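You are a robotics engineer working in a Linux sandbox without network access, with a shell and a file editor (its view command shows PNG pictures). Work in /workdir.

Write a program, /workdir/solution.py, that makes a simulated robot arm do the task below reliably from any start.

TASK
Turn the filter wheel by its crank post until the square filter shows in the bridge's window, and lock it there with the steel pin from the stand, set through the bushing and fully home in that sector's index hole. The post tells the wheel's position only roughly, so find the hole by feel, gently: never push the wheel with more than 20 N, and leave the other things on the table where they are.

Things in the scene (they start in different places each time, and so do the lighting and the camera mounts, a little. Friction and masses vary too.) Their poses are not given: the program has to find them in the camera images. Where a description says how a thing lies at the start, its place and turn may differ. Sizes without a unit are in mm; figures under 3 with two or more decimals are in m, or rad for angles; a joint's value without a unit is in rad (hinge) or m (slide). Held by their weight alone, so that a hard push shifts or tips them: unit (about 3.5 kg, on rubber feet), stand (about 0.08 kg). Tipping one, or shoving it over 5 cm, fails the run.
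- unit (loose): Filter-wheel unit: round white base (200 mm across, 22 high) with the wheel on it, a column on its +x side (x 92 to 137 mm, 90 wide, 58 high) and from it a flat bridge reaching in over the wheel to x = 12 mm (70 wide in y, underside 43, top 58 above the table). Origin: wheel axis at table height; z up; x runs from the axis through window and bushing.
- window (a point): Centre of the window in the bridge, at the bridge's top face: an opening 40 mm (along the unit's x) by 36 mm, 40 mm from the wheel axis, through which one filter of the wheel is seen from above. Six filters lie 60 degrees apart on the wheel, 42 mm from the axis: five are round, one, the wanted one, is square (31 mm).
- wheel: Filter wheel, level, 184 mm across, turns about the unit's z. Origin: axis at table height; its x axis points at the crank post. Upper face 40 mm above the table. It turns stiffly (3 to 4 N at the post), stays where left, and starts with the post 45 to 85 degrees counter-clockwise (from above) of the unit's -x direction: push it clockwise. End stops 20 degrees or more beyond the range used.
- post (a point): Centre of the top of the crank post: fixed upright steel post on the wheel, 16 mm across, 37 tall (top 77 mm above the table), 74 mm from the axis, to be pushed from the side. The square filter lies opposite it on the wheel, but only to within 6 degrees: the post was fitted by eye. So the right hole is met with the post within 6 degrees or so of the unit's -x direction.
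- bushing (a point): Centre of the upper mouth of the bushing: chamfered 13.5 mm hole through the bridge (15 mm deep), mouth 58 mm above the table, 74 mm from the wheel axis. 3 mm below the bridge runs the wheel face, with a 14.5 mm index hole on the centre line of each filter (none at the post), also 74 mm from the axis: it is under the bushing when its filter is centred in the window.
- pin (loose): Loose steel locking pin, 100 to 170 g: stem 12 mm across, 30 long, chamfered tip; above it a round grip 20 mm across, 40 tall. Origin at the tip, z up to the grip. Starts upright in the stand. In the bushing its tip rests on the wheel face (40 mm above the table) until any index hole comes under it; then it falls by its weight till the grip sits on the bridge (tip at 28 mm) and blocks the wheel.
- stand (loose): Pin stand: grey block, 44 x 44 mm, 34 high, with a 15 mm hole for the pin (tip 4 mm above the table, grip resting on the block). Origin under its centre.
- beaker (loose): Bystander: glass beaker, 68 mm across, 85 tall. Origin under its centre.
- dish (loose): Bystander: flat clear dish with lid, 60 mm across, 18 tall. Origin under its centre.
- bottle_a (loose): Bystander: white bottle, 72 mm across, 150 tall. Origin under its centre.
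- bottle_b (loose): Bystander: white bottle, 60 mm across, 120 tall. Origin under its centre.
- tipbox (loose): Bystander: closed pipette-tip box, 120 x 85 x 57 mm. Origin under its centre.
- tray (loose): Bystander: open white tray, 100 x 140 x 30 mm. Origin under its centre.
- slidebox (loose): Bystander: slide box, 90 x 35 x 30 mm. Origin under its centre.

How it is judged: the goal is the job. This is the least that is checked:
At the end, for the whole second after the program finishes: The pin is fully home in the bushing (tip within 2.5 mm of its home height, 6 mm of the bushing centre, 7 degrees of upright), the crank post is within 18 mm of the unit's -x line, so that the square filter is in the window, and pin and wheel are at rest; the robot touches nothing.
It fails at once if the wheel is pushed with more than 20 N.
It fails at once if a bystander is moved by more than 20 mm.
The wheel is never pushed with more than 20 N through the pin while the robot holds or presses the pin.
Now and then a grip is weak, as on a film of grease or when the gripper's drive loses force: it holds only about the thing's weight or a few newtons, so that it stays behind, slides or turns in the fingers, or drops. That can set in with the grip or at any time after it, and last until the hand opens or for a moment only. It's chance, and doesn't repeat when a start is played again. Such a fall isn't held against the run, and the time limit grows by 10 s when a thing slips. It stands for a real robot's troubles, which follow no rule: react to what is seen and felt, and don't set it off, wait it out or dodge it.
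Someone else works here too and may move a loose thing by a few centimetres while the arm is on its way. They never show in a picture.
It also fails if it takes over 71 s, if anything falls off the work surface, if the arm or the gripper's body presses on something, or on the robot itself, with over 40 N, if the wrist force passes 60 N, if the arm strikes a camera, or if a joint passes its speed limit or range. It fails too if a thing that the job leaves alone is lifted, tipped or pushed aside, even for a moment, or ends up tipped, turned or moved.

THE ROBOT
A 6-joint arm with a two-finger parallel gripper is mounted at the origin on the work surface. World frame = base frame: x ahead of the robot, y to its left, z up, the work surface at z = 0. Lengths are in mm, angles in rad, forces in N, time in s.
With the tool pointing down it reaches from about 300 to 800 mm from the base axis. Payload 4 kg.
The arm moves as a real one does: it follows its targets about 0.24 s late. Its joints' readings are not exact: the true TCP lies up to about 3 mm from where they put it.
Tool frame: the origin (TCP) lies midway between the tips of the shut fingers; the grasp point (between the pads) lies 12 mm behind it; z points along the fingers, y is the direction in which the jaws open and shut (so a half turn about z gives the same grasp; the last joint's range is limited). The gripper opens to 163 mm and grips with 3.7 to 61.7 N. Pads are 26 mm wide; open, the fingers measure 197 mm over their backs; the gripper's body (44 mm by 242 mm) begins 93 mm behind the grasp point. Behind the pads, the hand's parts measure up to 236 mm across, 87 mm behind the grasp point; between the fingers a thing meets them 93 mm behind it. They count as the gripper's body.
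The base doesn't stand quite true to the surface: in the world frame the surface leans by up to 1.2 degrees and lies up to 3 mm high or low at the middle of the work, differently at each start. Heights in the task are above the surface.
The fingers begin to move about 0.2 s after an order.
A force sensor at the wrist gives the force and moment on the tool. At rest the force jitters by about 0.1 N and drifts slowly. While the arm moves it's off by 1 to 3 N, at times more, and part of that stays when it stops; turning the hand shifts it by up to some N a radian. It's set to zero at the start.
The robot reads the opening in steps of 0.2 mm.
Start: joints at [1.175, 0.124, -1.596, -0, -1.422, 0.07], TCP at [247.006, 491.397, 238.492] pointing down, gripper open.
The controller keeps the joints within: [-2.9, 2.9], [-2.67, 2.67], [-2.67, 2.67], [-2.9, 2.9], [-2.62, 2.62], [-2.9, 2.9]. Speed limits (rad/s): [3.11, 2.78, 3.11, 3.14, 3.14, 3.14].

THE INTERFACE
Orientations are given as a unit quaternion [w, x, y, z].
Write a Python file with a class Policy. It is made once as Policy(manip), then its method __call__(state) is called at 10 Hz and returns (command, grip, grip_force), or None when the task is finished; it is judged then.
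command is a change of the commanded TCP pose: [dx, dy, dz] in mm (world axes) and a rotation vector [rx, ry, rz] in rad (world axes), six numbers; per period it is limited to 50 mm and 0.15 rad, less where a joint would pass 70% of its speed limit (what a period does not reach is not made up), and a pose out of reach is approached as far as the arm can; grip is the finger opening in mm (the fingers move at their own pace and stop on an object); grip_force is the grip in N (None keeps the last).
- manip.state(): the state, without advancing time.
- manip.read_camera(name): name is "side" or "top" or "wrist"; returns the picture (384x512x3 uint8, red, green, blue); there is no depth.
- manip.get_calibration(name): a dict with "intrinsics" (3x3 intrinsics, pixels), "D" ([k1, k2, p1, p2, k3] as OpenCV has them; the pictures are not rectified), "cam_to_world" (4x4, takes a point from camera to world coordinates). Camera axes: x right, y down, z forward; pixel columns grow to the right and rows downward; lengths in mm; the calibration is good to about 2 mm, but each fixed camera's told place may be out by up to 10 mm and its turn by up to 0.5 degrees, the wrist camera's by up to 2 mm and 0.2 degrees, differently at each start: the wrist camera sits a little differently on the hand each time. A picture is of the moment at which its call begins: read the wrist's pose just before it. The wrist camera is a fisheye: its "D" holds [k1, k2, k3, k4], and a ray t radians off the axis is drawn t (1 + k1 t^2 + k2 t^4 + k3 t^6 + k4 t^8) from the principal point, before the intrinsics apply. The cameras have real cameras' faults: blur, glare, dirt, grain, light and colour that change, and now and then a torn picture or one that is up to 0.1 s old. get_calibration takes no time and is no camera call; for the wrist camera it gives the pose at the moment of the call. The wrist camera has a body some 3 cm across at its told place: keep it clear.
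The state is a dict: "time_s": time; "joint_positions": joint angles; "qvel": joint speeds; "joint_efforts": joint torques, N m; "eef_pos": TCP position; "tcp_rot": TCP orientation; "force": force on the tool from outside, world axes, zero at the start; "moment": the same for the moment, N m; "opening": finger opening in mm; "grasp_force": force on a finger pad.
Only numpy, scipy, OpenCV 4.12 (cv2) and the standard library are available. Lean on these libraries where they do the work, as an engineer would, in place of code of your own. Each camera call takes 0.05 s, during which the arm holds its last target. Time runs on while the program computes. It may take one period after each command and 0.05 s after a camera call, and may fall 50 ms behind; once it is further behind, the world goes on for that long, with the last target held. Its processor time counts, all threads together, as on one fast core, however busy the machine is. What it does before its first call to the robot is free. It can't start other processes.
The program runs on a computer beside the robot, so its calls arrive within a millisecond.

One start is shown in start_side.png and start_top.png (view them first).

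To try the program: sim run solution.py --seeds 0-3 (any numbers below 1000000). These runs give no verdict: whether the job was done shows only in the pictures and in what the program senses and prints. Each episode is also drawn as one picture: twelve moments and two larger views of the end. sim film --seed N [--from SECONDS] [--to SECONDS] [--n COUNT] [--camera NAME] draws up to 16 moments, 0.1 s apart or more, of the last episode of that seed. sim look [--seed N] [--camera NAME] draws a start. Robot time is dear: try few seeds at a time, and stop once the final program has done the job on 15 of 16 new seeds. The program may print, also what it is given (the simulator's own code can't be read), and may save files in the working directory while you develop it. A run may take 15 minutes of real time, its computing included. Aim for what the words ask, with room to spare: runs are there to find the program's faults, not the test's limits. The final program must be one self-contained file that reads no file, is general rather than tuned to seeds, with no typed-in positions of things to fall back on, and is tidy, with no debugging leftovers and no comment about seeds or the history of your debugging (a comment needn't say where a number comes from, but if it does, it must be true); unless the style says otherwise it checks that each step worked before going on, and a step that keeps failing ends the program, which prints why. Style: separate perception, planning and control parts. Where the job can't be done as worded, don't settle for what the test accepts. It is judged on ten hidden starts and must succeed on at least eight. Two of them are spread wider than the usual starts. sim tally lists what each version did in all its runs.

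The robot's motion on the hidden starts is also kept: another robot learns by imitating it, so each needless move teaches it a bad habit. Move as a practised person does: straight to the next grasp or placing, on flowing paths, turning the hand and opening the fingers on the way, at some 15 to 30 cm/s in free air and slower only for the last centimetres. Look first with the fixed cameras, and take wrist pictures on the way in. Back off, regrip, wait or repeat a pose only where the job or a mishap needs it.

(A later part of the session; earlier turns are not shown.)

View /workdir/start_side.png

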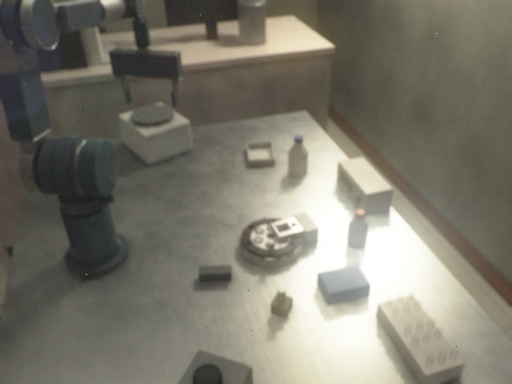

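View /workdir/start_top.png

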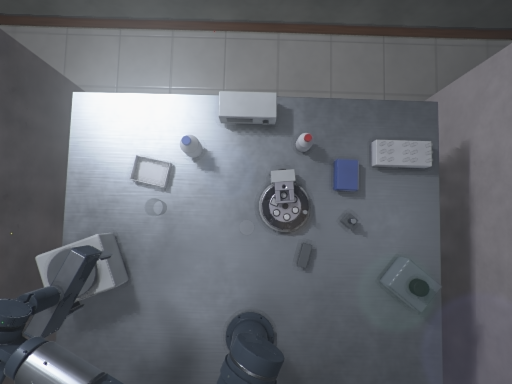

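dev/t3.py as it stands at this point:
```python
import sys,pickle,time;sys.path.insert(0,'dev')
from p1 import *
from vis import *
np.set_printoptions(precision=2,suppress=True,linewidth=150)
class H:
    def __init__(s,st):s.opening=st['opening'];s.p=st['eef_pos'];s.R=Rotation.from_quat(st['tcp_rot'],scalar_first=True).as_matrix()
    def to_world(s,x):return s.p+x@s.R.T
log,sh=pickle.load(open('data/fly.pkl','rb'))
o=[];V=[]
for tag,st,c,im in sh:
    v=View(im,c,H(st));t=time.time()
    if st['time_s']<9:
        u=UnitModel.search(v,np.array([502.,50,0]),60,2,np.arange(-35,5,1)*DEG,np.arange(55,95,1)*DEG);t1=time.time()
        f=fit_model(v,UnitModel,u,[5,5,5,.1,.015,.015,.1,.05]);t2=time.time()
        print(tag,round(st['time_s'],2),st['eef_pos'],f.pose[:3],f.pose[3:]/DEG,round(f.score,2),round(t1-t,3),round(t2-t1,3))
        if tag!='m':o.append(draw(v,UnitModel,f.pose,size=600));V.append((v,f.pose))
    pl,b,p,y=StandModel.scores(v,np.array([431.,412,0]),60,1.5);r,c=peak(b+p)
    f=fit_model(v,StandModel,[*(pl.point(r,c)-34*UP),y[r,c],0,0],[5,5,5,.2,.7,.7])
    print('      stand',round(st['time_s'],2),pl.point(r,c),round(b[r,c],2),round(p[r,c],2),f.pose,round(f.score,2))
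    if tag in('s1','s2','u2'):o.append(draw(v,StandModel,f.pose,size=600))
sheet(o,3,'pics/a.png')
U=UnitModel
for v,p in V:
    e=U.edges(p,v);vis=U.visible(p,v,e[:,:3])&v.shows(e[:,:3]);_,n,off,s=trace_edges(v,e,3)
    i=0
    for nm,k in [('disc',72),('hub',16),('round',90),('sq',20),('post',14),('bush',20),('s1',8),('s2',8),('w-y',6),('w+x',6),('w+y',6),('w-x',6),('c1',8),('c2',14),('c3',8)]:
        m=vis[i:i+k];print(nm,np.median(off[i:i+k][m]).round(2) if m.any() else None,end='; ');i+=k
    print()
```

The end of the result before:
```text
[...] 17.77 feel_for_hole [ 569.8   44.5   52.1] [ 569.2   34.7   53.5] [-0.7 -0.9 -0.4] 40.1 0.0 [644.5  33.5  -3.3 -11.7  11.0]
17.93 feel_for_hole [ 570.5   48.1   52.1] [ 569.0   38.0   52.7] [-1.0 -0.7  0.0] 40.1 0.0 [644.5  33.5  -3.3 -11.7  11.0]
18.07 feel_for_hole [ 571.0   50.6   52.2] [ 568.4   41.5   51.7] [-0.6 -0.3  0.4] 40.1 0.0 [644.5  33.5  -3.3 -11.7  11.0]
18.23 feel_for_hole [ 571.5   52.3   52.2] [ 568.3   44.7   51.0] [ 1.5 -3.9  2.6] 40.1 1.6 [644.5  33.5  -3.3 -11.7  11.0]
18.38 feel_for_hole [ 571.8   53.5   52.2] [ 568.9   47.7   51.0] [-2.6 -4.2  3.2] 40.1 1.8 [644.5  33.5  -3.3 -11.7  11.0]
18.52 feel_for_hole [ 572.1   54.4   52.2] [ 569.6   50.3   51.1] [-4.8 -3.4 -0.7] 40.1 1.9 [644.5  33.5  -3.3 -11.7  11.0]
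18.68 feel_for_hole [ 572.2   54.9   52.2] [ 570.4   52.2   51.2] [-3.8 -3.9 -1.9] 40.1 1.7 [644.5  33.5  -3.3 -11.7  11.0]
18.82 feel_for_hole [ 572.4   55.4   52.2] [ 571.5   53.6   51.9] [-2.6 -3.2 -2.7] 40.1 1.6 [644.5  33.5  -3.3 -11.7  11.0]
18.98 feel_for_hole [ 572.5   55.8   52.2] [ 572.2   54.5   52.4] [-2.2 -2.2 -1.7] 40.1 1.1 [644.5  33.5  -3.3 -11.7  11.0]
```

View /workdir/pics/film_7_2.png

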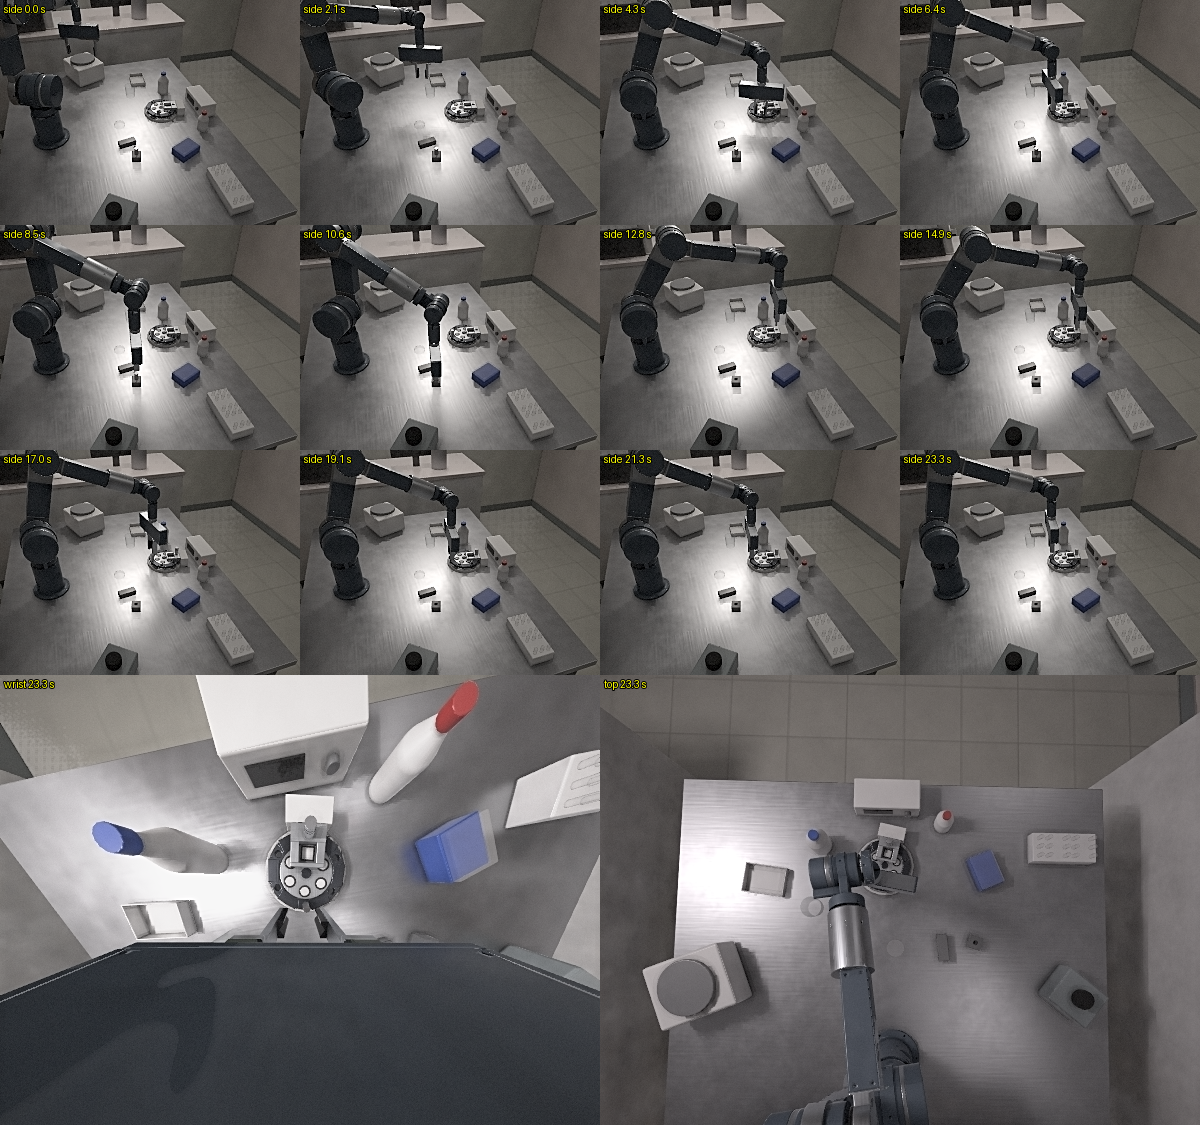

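```bash
cd /workdir; cat > dev/t4.py <<'E'
exec(open('dev/common.py').read())
o=[]
for k in map(int,sys.argv[1:]):
    L,V=load(k);M=PinModel(-UP,stem_shows=True)
    H=[v for v in V if v.hand.pad_force>5 and v.hand.opening<21]
    tip=H[0].hand.to_local(StandModel.tip(H[0].d['stand']))*[1,0,1];print(k,tip)
    for i,v in enumerate(H):
        h=v.from_hand();fs=[fit_model(h,M,M.pose_at(tip+dz*UP),[.7,2,3,.02,.003],(2,2,1.5)) for dz in (-6,0,6,12,18)]
        f=max(fs,key=lambda f:f.score)
        print(f' {v.t:.2f}',f.pose[:3],f.pose[3:]/DEG,M.tip(f.pose),np.array([x.score for x in fs]))
        if i in(0,5,10,len(H)-1):o.append(label(draw(h,M,f.pose,half=22,size=380),f'{k} {v.t:.2f}'))
sheet(o,4,'pics/a.png')
E
python3 dev/t4.py 0 1 2 3 4
```

View /workdir/pics/a.png

```text
Traceback (most recent call last):
  File "/workdir/dev/t4.py", line 5, in <module>
    H=[v for v in V if v.hand.pad_force>5 and v.hand.opening<21]
                       ^^^^^^^^^^^^^^^^
AttributeError: 'Hand' object has no attribute 'pad_force'
```

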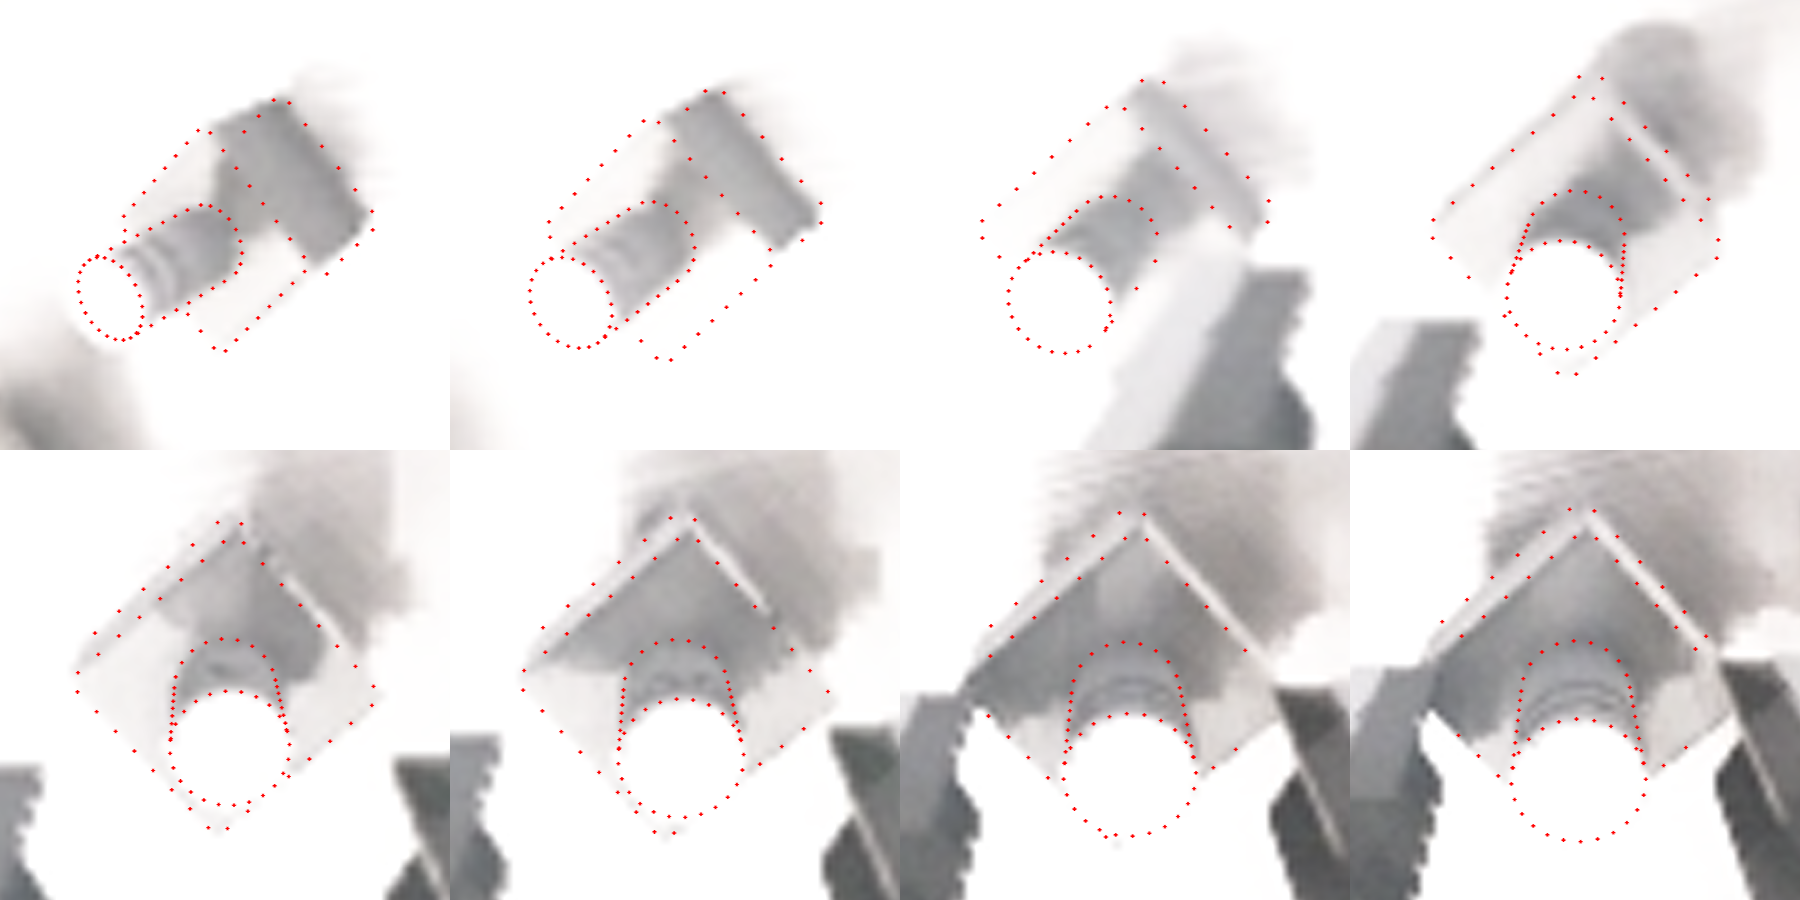

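```bash
cd /workdir; sed -i 's/v.hand.pad_force>5 and //' dev/t4.py; python3 dev/t4.py 0 1 2 3 4
```

View /workdir/pics/a.png

```text
0 [-0.07  0.   41.87]
 10.18 [-0.28  0.89 -9.56] [-0.1 -0. ] [-0.19  0.89 40.44] [0.41 0.45 0.23 0.21 0.21]
 10.33 [-0.29  0.86 -9.56] [-0.06  0.  ] [-0.24  0.86 40.44] [0.45 0.49 0.25 0.23 0.23]
 10.48 [-0.28  0.85 -9.55] [-0.11  0.  ] [-0.18  0.85 40.45] [0.44 0.5  0.24 0.26 0.23]
 10.63 [-0.27  0.88 -9.52] [-0.16  0.  ] [-0.13  0.89 40.48] [0.43 0.47 0.23 0.23 0.24]
 10.78 [-0.29  0.9  -9.45] [-0.04  0.  ] [-0.25  0.9  40.55] [0.44 0.49 0.23 0.22 0.23]
 10.93 [-0.22  0.79 -9.1 ] [-0.09 -0.  ] [-0.14  0.79 40.9 ] [0.42 0.45 0.27 0.22 0.22]
 11.08 [-0.21  0.64 -8.94] [ 0.09 -0.  ] [-0.29  0.64 41.06] [0.44 0.48 0.33 0.34 0.35]
 11.23 [-0.17  0.68 -8.68] [-0.04 -0.  ] [-0.14  0.67 41.32] [0.42 0.47 0.33 0.26 0.28]
 11.38 [-0.16  0.74 -8.85] [-0.14 -0.  ] [-0.03  0.74 41.15] [0.38 0.46 0.33 0.31 0.32]
 11.53 [-0.16  0.66 -8.77] [-0.09 -0.  ] [-0.08  0.65 41.23] [0.37 0.41 0.31 0.23 0.28]
 11.68 [-0.12  0.43 -8.35] [ 0.01 -0.  ] [-0.14  0.42 41.65] [0.35 0.43 0.34 0.24 0.28]
 11.83 [-0.1   0.17 -8.27] [ 0.09 -0.01] [-0.18  0.16 41.73] [0.36 0.45 0.36 0.26 0.28]
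 11.98 [-0.08 -0.13 -8.09] [ 0.23 -0.01] [-0.29 -0.13 41.91] [0.41 0.44 0.37 0.26 0.26]
 12.13 [-0.16  0.14 -8.78] [ 0.03 -0.01] [-0.19  0.14 41.22] [0.39 0.44 0.35 0.25 0.27]
 12.28 [-0.11 -0.17 -8.32] [ 0.1 -0. ] [-0.2  -0.17 41.68] [0.39 0.45 0.37 0.29 0.3 ]
 12.43 [-0.14 -0.   -8.47] [ 0.1 -0. ] [-0.23 -0.   41.53] [0.42 0.47 0.38 0.29 0.29]
 12.58 [-0.03 -0.26 -7.86] [-0.04 -0.  ] [ 0.01 -0.27 42.14] [0.38 0.4  0.37 0.29 0.29]
 12.73 [-0.14 -0.01 -8.54] [-0.07 -0.  ] [-0.08 -0.01 41.46] [0.32 0.39 0.33 0.29 0.24]
 12.88 [-0.2   0.35 -9.22] [ 0.04 -0.  ] [-0.23  0.35 40.78] [0.4  0.4  0.37 0.27 0.27]
 13.03 [-0.14  0.43 -8.48] [-0.19 -0.  ] [ 0.03  0.43 41.52] [0.43 0.45 0.35 0.24 0.3 ]
 13.18 [-0.14  0.26 -8.63] [-0.11 -0.01] [-0.04  0.26 41.37] [0.41 0.49 0.39 0.33 0.36]
 15.13 [-0.16  0.42 -9.15] [-0.09 -0.  ] [-0.08  0.42 40.85] [0.48 0.48 0.47 0.38 0.32]
 15.28 [-0.11  0.31 -8.7 ] [-0.24 -0.01] [ 0.1   0.31 41.3 ] [0.45 0.48 0.47 0.37 0.36]
 15.43 [-0.07  0.37 -8.63] [-0.27 -0.01] [ 0.16  0.37 41.37] [0.43 0.48 0.47 0.36 0.36]
 15.58 [-0.1   0.33 -8.6 ] [-0.17 -0.01] [ 0.05  0.32 41.4 ] [0.43 0.49 0.47 0.39 0.38]
1 [-0.45  0.   43.32]
 10.19 [-0.43 -0.   -6.07] [-0.09  0.  ] [-0.35  0.   43.93] [0.28 0.39 0.38 0.16 0.18]
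 10.64 [-0.41  0.01 -6.  ] [-0.19  0.  ] [-0.25  0.02 44.  ] [0.32 0.43 0.43 0.18 0.24]
 10.79 [-0.44  0.05 -6.03] [-0.17  0.  ] [-0.29  0.05 43.97] [0.34 0.4  0.39 0.18 0.19]
 10.94 [-0.49  0.01 -6.3 ] [0.05 0.  ] [-0.54  0.01 43.7 ] [0.37 0.47 0.45 0.29 0.23]
 11.09 [-0.45 -0.02 -6.29] [-0.12  0.  ] [-0.34 -0.02 43.71] [0.32 0.43 0.39 0.3  0.29]
 11.24 [-0.4  -0.02 -6.2 ] [-0.28 -0.  ] [-0.15 -0.02 43.8 ] [0.33 0.45 0.42 0.26 0.28]
 11.39 [-0.42 -0.09 -6.28] [-0.19  0.  ] [-0.26 -0.09 43.72] [0.33 0.45 0.43 0.27 0.25]
 11.54 [-0.39 -0.15 -6.27] [-0.33  0.  ] [-0.1  -0.15 43.73] [0.35 0.48 0.47 0.28 0.28]
 11.69 [-0.41 -0.12 -6.24] [-0.31  0.  ] [-0.14 -0.12 43.76] [0.33 0.49 0.49 0.29 0.29]
 11.84 [-0.41 -0.13 -6.23] [-0.31  0.  ] [-0.13 -0.13 43.77] [0.32 0.49 0.49 0.3  0.28]
 11.99 [-0.41 -0.14 -6.19] [-0.31  0.  ] [-0.14 -0.14 43.81] [0.33 0.49 0.48 0.3  0.29]
 12.14 [-0.88  0.02 -3.93] [-0.46 -0.  ] [-0.48  0.02 46.07] [0.33 0.49 0.49 0.31 0.29]
 12.29 [-0.42 -0.13 -6.1 ] [-0.32  0.  ] [-0.14 -0.12 43.89] [0.33 0.49 0.49 0.31 0.3 ]
 12.44 [-0.89  0.1  -3.97] [-0.43 -0.  ] [-0.51  0.1  46.02] [0.3  0.5  0.5  0.31 0.28]
 12.59 [-0.37  0.12 -5.78] [-0.17 -0.  ] [-0.22  0.12 44.22] [0.29 0.42 0.42 0.3  0.27]
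 12.74 [-0.36 -0.27 -6.12] [-0.29 -0.  ] [-0.11 -0.27 43.88] [0.32 0.49 0.49 0.34 0.29]
 12.89 [-0.38  0.1  -5.74] [-0. -0.] [-0.38  0.1  44.26] [0.34 0.43 0.43 0.28 0.29]
 13.04 [-0.3   0.34 -5.93] [-0.07 -0.  ] [-0.25  0.34 44.07] [0.28 0.42 0.41 0.28 0.23]
 13.19 [-0.8   0.22 -3.52] [-0.43 -0.  ] [-0.43  0.21 46.48] [0.36 0.54 0.54 0.33 0.35]
 13.34 [-0.36 -0.   -6.04] [-0.08 -0.  ] [-0.29 -0.01 43.96] [0.39 0.54 0.51 0.37 0.38]
 14.99 [-0.35 -0.06 -5.94] [-0.05 -0.  ] [-0.3  -0.06 44.06] [0.37 0.51 0.5  0.33 0.34]
 15.14 [-0.35  0.03 -5.92] [-0.03 -0.  ] [-0.32  0.02 44.08] [0.36 0.51 0.49 0.35 0.33]
 15.29 [-0.35  0.01 -5.92] [ 0. -0.] [-0.35  0.01 44.08] [0.37 0.51 0.49 0.34 0.34]
2 [-0.19  0.   43.25]
 10.13 [-0.12  0.37 -5.95] [-0.06  0.  ] [-0.07  0.37 44.05] [0.36 0.5  0.47 0.24 0.27]
 10.58 [-0.11  0.37 -5.9 ] [-0.09  0.  ] [-0.04  0.37 44.1 ] [0.38 0.52 0.52 0.28 0.3 ]
 10.73 [-0.11  0.31 -5.97] [0.04 0.  ] [-0.15  0.31 44.03] [0.38 0.51 0.5  0.26 0.28]
 10.88 [-0.15  0.15 -5.93] [ 0.11 -0.  ] [-0.25  0.15 44.07] [0.36 0.52 0.5  0.28 0.28]
 11.03 [-0.11  0.45 -5.94] [0.16 0.  ] [-0.25  0.45 44.06] [0.37 0.48 0.34 0.34 0.3 ]
 11.18 [-0.05  0.14 -5.77] [-0.03  0.  ] [-0.03  0.14 44.23] [0.37 0.49 0.47 0.3  0.35]
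 11.33 [-0.16 -0.17 -5.99] [ 0.33 -0.01] [-0.45 -0.18 44.01] [0.38 0.51 0.49 0.33 0.33]
 11.48 [-0.14 -0.09 -5.89] [ 0.32 -0.  ] [-0.42 -0.09 44.11] [0.37 0.47 0.45 0.32 0.32]
 11.63 [-0.12 -0.16 -5.91] [ 0.3 -0. ] [-0.38 -0.17 44.09] [0.38 0.47 0.45 0.34 0.3 ]
 11.78 [-0.1  -0.23 -5.96] [ 0.32 -0.  ] [-0.38 -0.23 44.04] [0.36 0.48 0.46 0.33 0.31]
 11.93 [-0.1  -0.27 -6.09] [ 0.29 -0.  ] [-0.36 -0.27 43.91] [0.37 0.48 0.45 0.35 0.32]
 12.08 [-0.12 -0.18 -6.02] [ 0.31 -0.  ] [-0.4  -0.18 43.98] [0.4  0.49 0.45 0.36 0.32]
 12.23 [-0.15 -0.2  -5.98] [ 0.33 -0.  ] [-0.44 -0.21 44.02] [0.41 0.51 0.49 0.37 0.33]
 12.38 [-0.19 -0.21 -5.99] [ 0.39 -0.01] [-0.53 -0.22 44.01] [0.42 0.51 0.5  0.36 0.34]
 12.53 [-0.17 -0.3  -5.98] [ 0.25 -0.  ] [-0.39 -0.3  44.02] [0.44 0.51 0.45 0.37 0.33]
 12.68 [-0.23  0.2  -6.34] [-0.14 -0.  ] [-0.11  0.2  43.66] [0.36 0.49 0.46 0.28 0.25]
 12.83 [-0.14  0.48 -6.08] [-0.02 -0.01] [-0.13  0.48 43.92] [0.4  0.47 0.4  0.38 0.36]
 12.98 [ -0.09  -0.11 -11.48] [0.09 0.01] [-0.16 -0.1  38.52] [0.49 0.48 0.46 0.3  0.33]
 13.13 [-0.15  0.78 -6.22] [0.09 0.01] [-0.23  0.78 43.78] [0.46 0.55 0.37 0.4  0.38]
 13.28 [-0.11  0.15 -5.84] [-0.05 -0.  ] [-0.07  0.15 44.16] [0.47 0.53 0.46 0.39 0.39]
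 13.43 [-0.21 -0.03 -6.75] [ 0.01 -0.  ] [-0.22 -0.03 43.25] [0.49 0.53 0.43 0.41 0.42]
 15.08 [-0.14  0.19 -6.13] [-0.04 -0.  ] [-0.1   0.18 43.87] [0.45 0.61 0.48 0.45 0.42]
 15.23 [-0.17  0.16 -6.13] [ 0.11 -0.  ] [-0.27  0.16 43.87] [0.44 0.61 0.42 0.47 0.42]
 15.38 [-0.18  0.06 -6.23] [ 0.19 -0.  ] [-0.34  0.05 43.77] [0.47 0.61 0.41 0.46 0.44]
3 [ 0.25 -0.   42.13]
 9.73 [ 0.3  -1.15 -7.64] [ 0.07 -0.  ] [ 0.24 -1.15 42.36] [0.22 0.33 0.23 0.19 0.19]
 10.18 [ 0.3  -1.17 -7.63] [ 0.04 -0.  ] [ 0.26 -1.18 42.37] [0.26 0.38 0.27 0.24 0.24]
 10.33 [ 0.29 -1.15 -7.65] [ 0.08 -0.  ] [ 0.21 -1.16 42.35] [0.25 0.38 0.27 0.23 0.23]
 10.48 [ 0.32 -1.   -7.56] [0.06 0.  ] [ 0.27 -1.   42.44] [0.23 0.36 0.26 0.18 0.2 ]
 10.63 [ 0.32 -1.04 -7.65] [0.05 0.  ] [ 0.28 -1.04 42.35] [0.24 0.37 0.3  0.24 0.2 ]
 10.78 [ 0.43 -0.41 -7.37] [-0.12  0.01] [ 0.54 -0.4  42.63] [0.22 0.35 0.31 0.26 0.23]
 10.93 [ 0.34 -0.71 -7.65] [0.05 0.  ] [ 0.3  -0.7  42.35] [0.22 0.35 0.27 0.24 0.22]
 11.08 [ 0.25 -0.58 -8.09] [0.04 0.  ] [ 0.22 -0.58 41.91] [0.24 0.33 0.26 0.2  0.2 ]
 11.23 [ 0.25 -0.87 -7.74] [0.19 0.  ] [ 0.08 -0.87 42.26] [0.24 0.35 0.26 0.25 0.24]
 11.38 [ 0.35  0.1  -7.53] [-0.07  0.  ] [ 0.41  0.1  42.47] [0.23 0.32 0.28 0.28 0.24]
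 11.53 [ 0.35  0.11 -7.67] [-0.07  0.  ] [ 0.41  0.11 42.33] [0.23 0.35 0.3  0.28 0.27]
 11.68 [ 0.37  0.08 -7.53] [-0.04  0.  ] [ 0.41  0.08 42.47] [0.23 0.36 0.3  0.31 0.28]
 11.83 [ 0.34  0.14 -7.76] [-0.02  0.  ] [ 0.36  0.14 42.24] [0.25 0.37 0.3  0.31 0.28]
 11.98 [ 0.37  0.18 -7.64] [-0.03  0.  ] [ 0.4   0.18 42.36] [0.22 0.31 0.28 0.29 0.21]
 12.13 [ 0.41  0.42 10.91] [-0.21 -0.  ] [ 0.6   0.42 60.91] [0.27 0.32 0.3  0.29 0.32]
 12.28 [ 0.31  0.18 -7.84] [-0.02  0.  ] [ 0.33  0.18 42.16] [0.28 0.34 0.28 0.32 0.27]
 12.43 [ 0.33  0.06 -7.77] [-0.07  0.  ] [ 0.4   0.06 42.23] [0.26 0.37 0.3  0.33 0.29]
 12.58 [ 0.39  0.06 -7.38] [0. 0.] [ 0.38  0.06 42.62] [0.31 0.37 0.36 0.35 0.29]
 12.73 [ 0.38 -0.36 -7.55] [-0.1  0. ] [ 0.47 -0.36 42.45] [0.32 0.41 0.33 0.3  0.3 ]
 12.88 [ 0.33  0.01 -7.88] [-0.03 -0.  ] [ 0.35  0.01 42.12] [0.34 0.42 0.34 0.34 0.32]
 14.63 [ 0.37 -0.26 -7.64] [-0.12  0.  ] [ 0.47 -0.26 42.36] [0.29 0.45 0.34 0.33 0.34]
 14.78 [ 0.37 -0.19 -7.6 ] [-0.02  0.  ] [ 0.39 -0.19 42.4 ] [0.3  0.44 0.33 0.34 0.34]
 14.93 [ 0.34 -0.42 -7.69] [-0.02  0.  ] [ 0.36 -0.41 42.31] [0.29 0.45 0.3  0.33 0.31]
4 [-0.33  0.   42.87]
 9.93 [-0.23  0.2  -6.17] [ 0.08 -0.  ] [-0.3   0.2  43.83] [0.2  0.34 0.33 0.19 0.17]
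 10.38 [-0.22  0.05 -6.25] [ 0.04 -0.  ] [-0.25  0.05 43.75] [0.24 0.38 0.37 0.19 0.2 ]
 10.53 [-0.2   0.03 -6.19] [ 0.05 -0.  ] [-0.24  0.03 43.81] [0.26 0.37 0.32 0.22 0.2 ]
 10.68 [-0.23  0.06 -6.29] [ 0.18 -0.  ] [-0.39  0.05 43.71] [0.27 0.39 0.3  0.26 0.2 ]
 10.82 [-0.26 -0.01 -6.38] [0.21 0.  ] [-0.44 -0.01 43.62] [0.27 0.4  0.32 0.28 0.26]
 10.97 [-0.23  0.1  -6.33] [ 0.21 -0.  ] [-0.42  0.09 43.67] [0.28 0.41 0.39 0.3  0.29]
 11.12 [-0.21  0.22 -6.32] [ 0.12 -0.  ] [-0.31  0.22 43.68] [0.25 0.38 0.34 0.25 0.25]
 11.28 [-0.27  0.03 -6.35] [ 0.31 -0.  ] [-0.54  0.03 43.65] [0.27 0.41 0.4  0.24 0.24]
 11.43 [-0.31 -0.05 -6.54] [ 0.27 -0.  ] [-0.54 -0.05 43.46] [0.33 0.43 0.41 0.27 0.27]
 11.57 [-0.29 -0.06 -6.53] [ 0.27 -0.  ] [-0.53 -0.07 43.47] [0.31 0.41 0.39 0.27 0.26]
 11.72 [-0.29 -0.07 -6.52] [ 0.27 -0.  ] [-0.52 -0.07 43.47] [0.32 0.42 0.4  0.26 0.27]
 11.88 [-0.29 -0.06 -6.52] [ 0.29 -0.  ] [-0.54 -0.06 43.48] [0.32 0.42 0.4  0.25 0.25]
 12.03 [-0.29 -0.09 -6.51] [0.29 0.  ] [-0.54 -0.09 43.49] [0.3  0.42 0.39 0.24 0.25]
 12.18 [-0.28 -0.1  -6.53] [ 0.28 -0.  ] [-0.53 -0.1  43.47] [0.26 0.38 0.34 0.23 0.24]
 12.32 [-0.13  0.47 -6.11] [-0.06 -0.  ] [-0.08  0.46 43.89] [0.22 0.37 0.3  0.23 0.2 ]
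 12.47 [-0.28 -0.08 -7.01] [-0.04  0.01] [-0.25 -0.08 42.99] [0.26 0.31 0.29 0.25 0.21]
 12.62 [-0.21  0.04 -6.14] [0.23 0.  ] [-0.41  0.04 43.86] [0.29 0.38 0.36 0.25 0.25]
 12.78 [-0.27 -0.26 -6.56] [0.05 0.  ] [-0.31 -0.26 43.44] [0.27 0.38 0.34 0.29 0.33]
 12.93 [-0.31 -0.24 -7.08] [0.08 0.  ] [-0.38 -0.24 42.92] [0.29 0.42 0.36 0.3  0.3 ]
 13.07 [-0.13  0.13 -5.52] [0.1 0. ] [-0.22  0.13 44.48] [0.32 0.45 0.45 0.31 0.25]
 13.22 [-0.41  0.55 -1.95] [ 0.12 -0.  ] [-0.51  0.55 48.05] [0.26 0.4  0.45 0.32 0.28]
 14.88 [-0.42  0.49 -1.8 ] [ 0.04 -0.  ] [-0.46  0.49 48.2 ] [0.29 0.45 0.46 0.35 0.31]
 15.03 [-0.48  0.53 -2.15] [ 0.13 -0.  ] [-0.59  0.52 47.85] [0.31 0.45 0.46 0.36 0.31]
 15.18 [-0.47  0.53 -2.2 ] [-0.04 -0.  ] [-0.43  0.53 47.8 ] [0.31 0.43 0.44 0.34 0.3 ]
```

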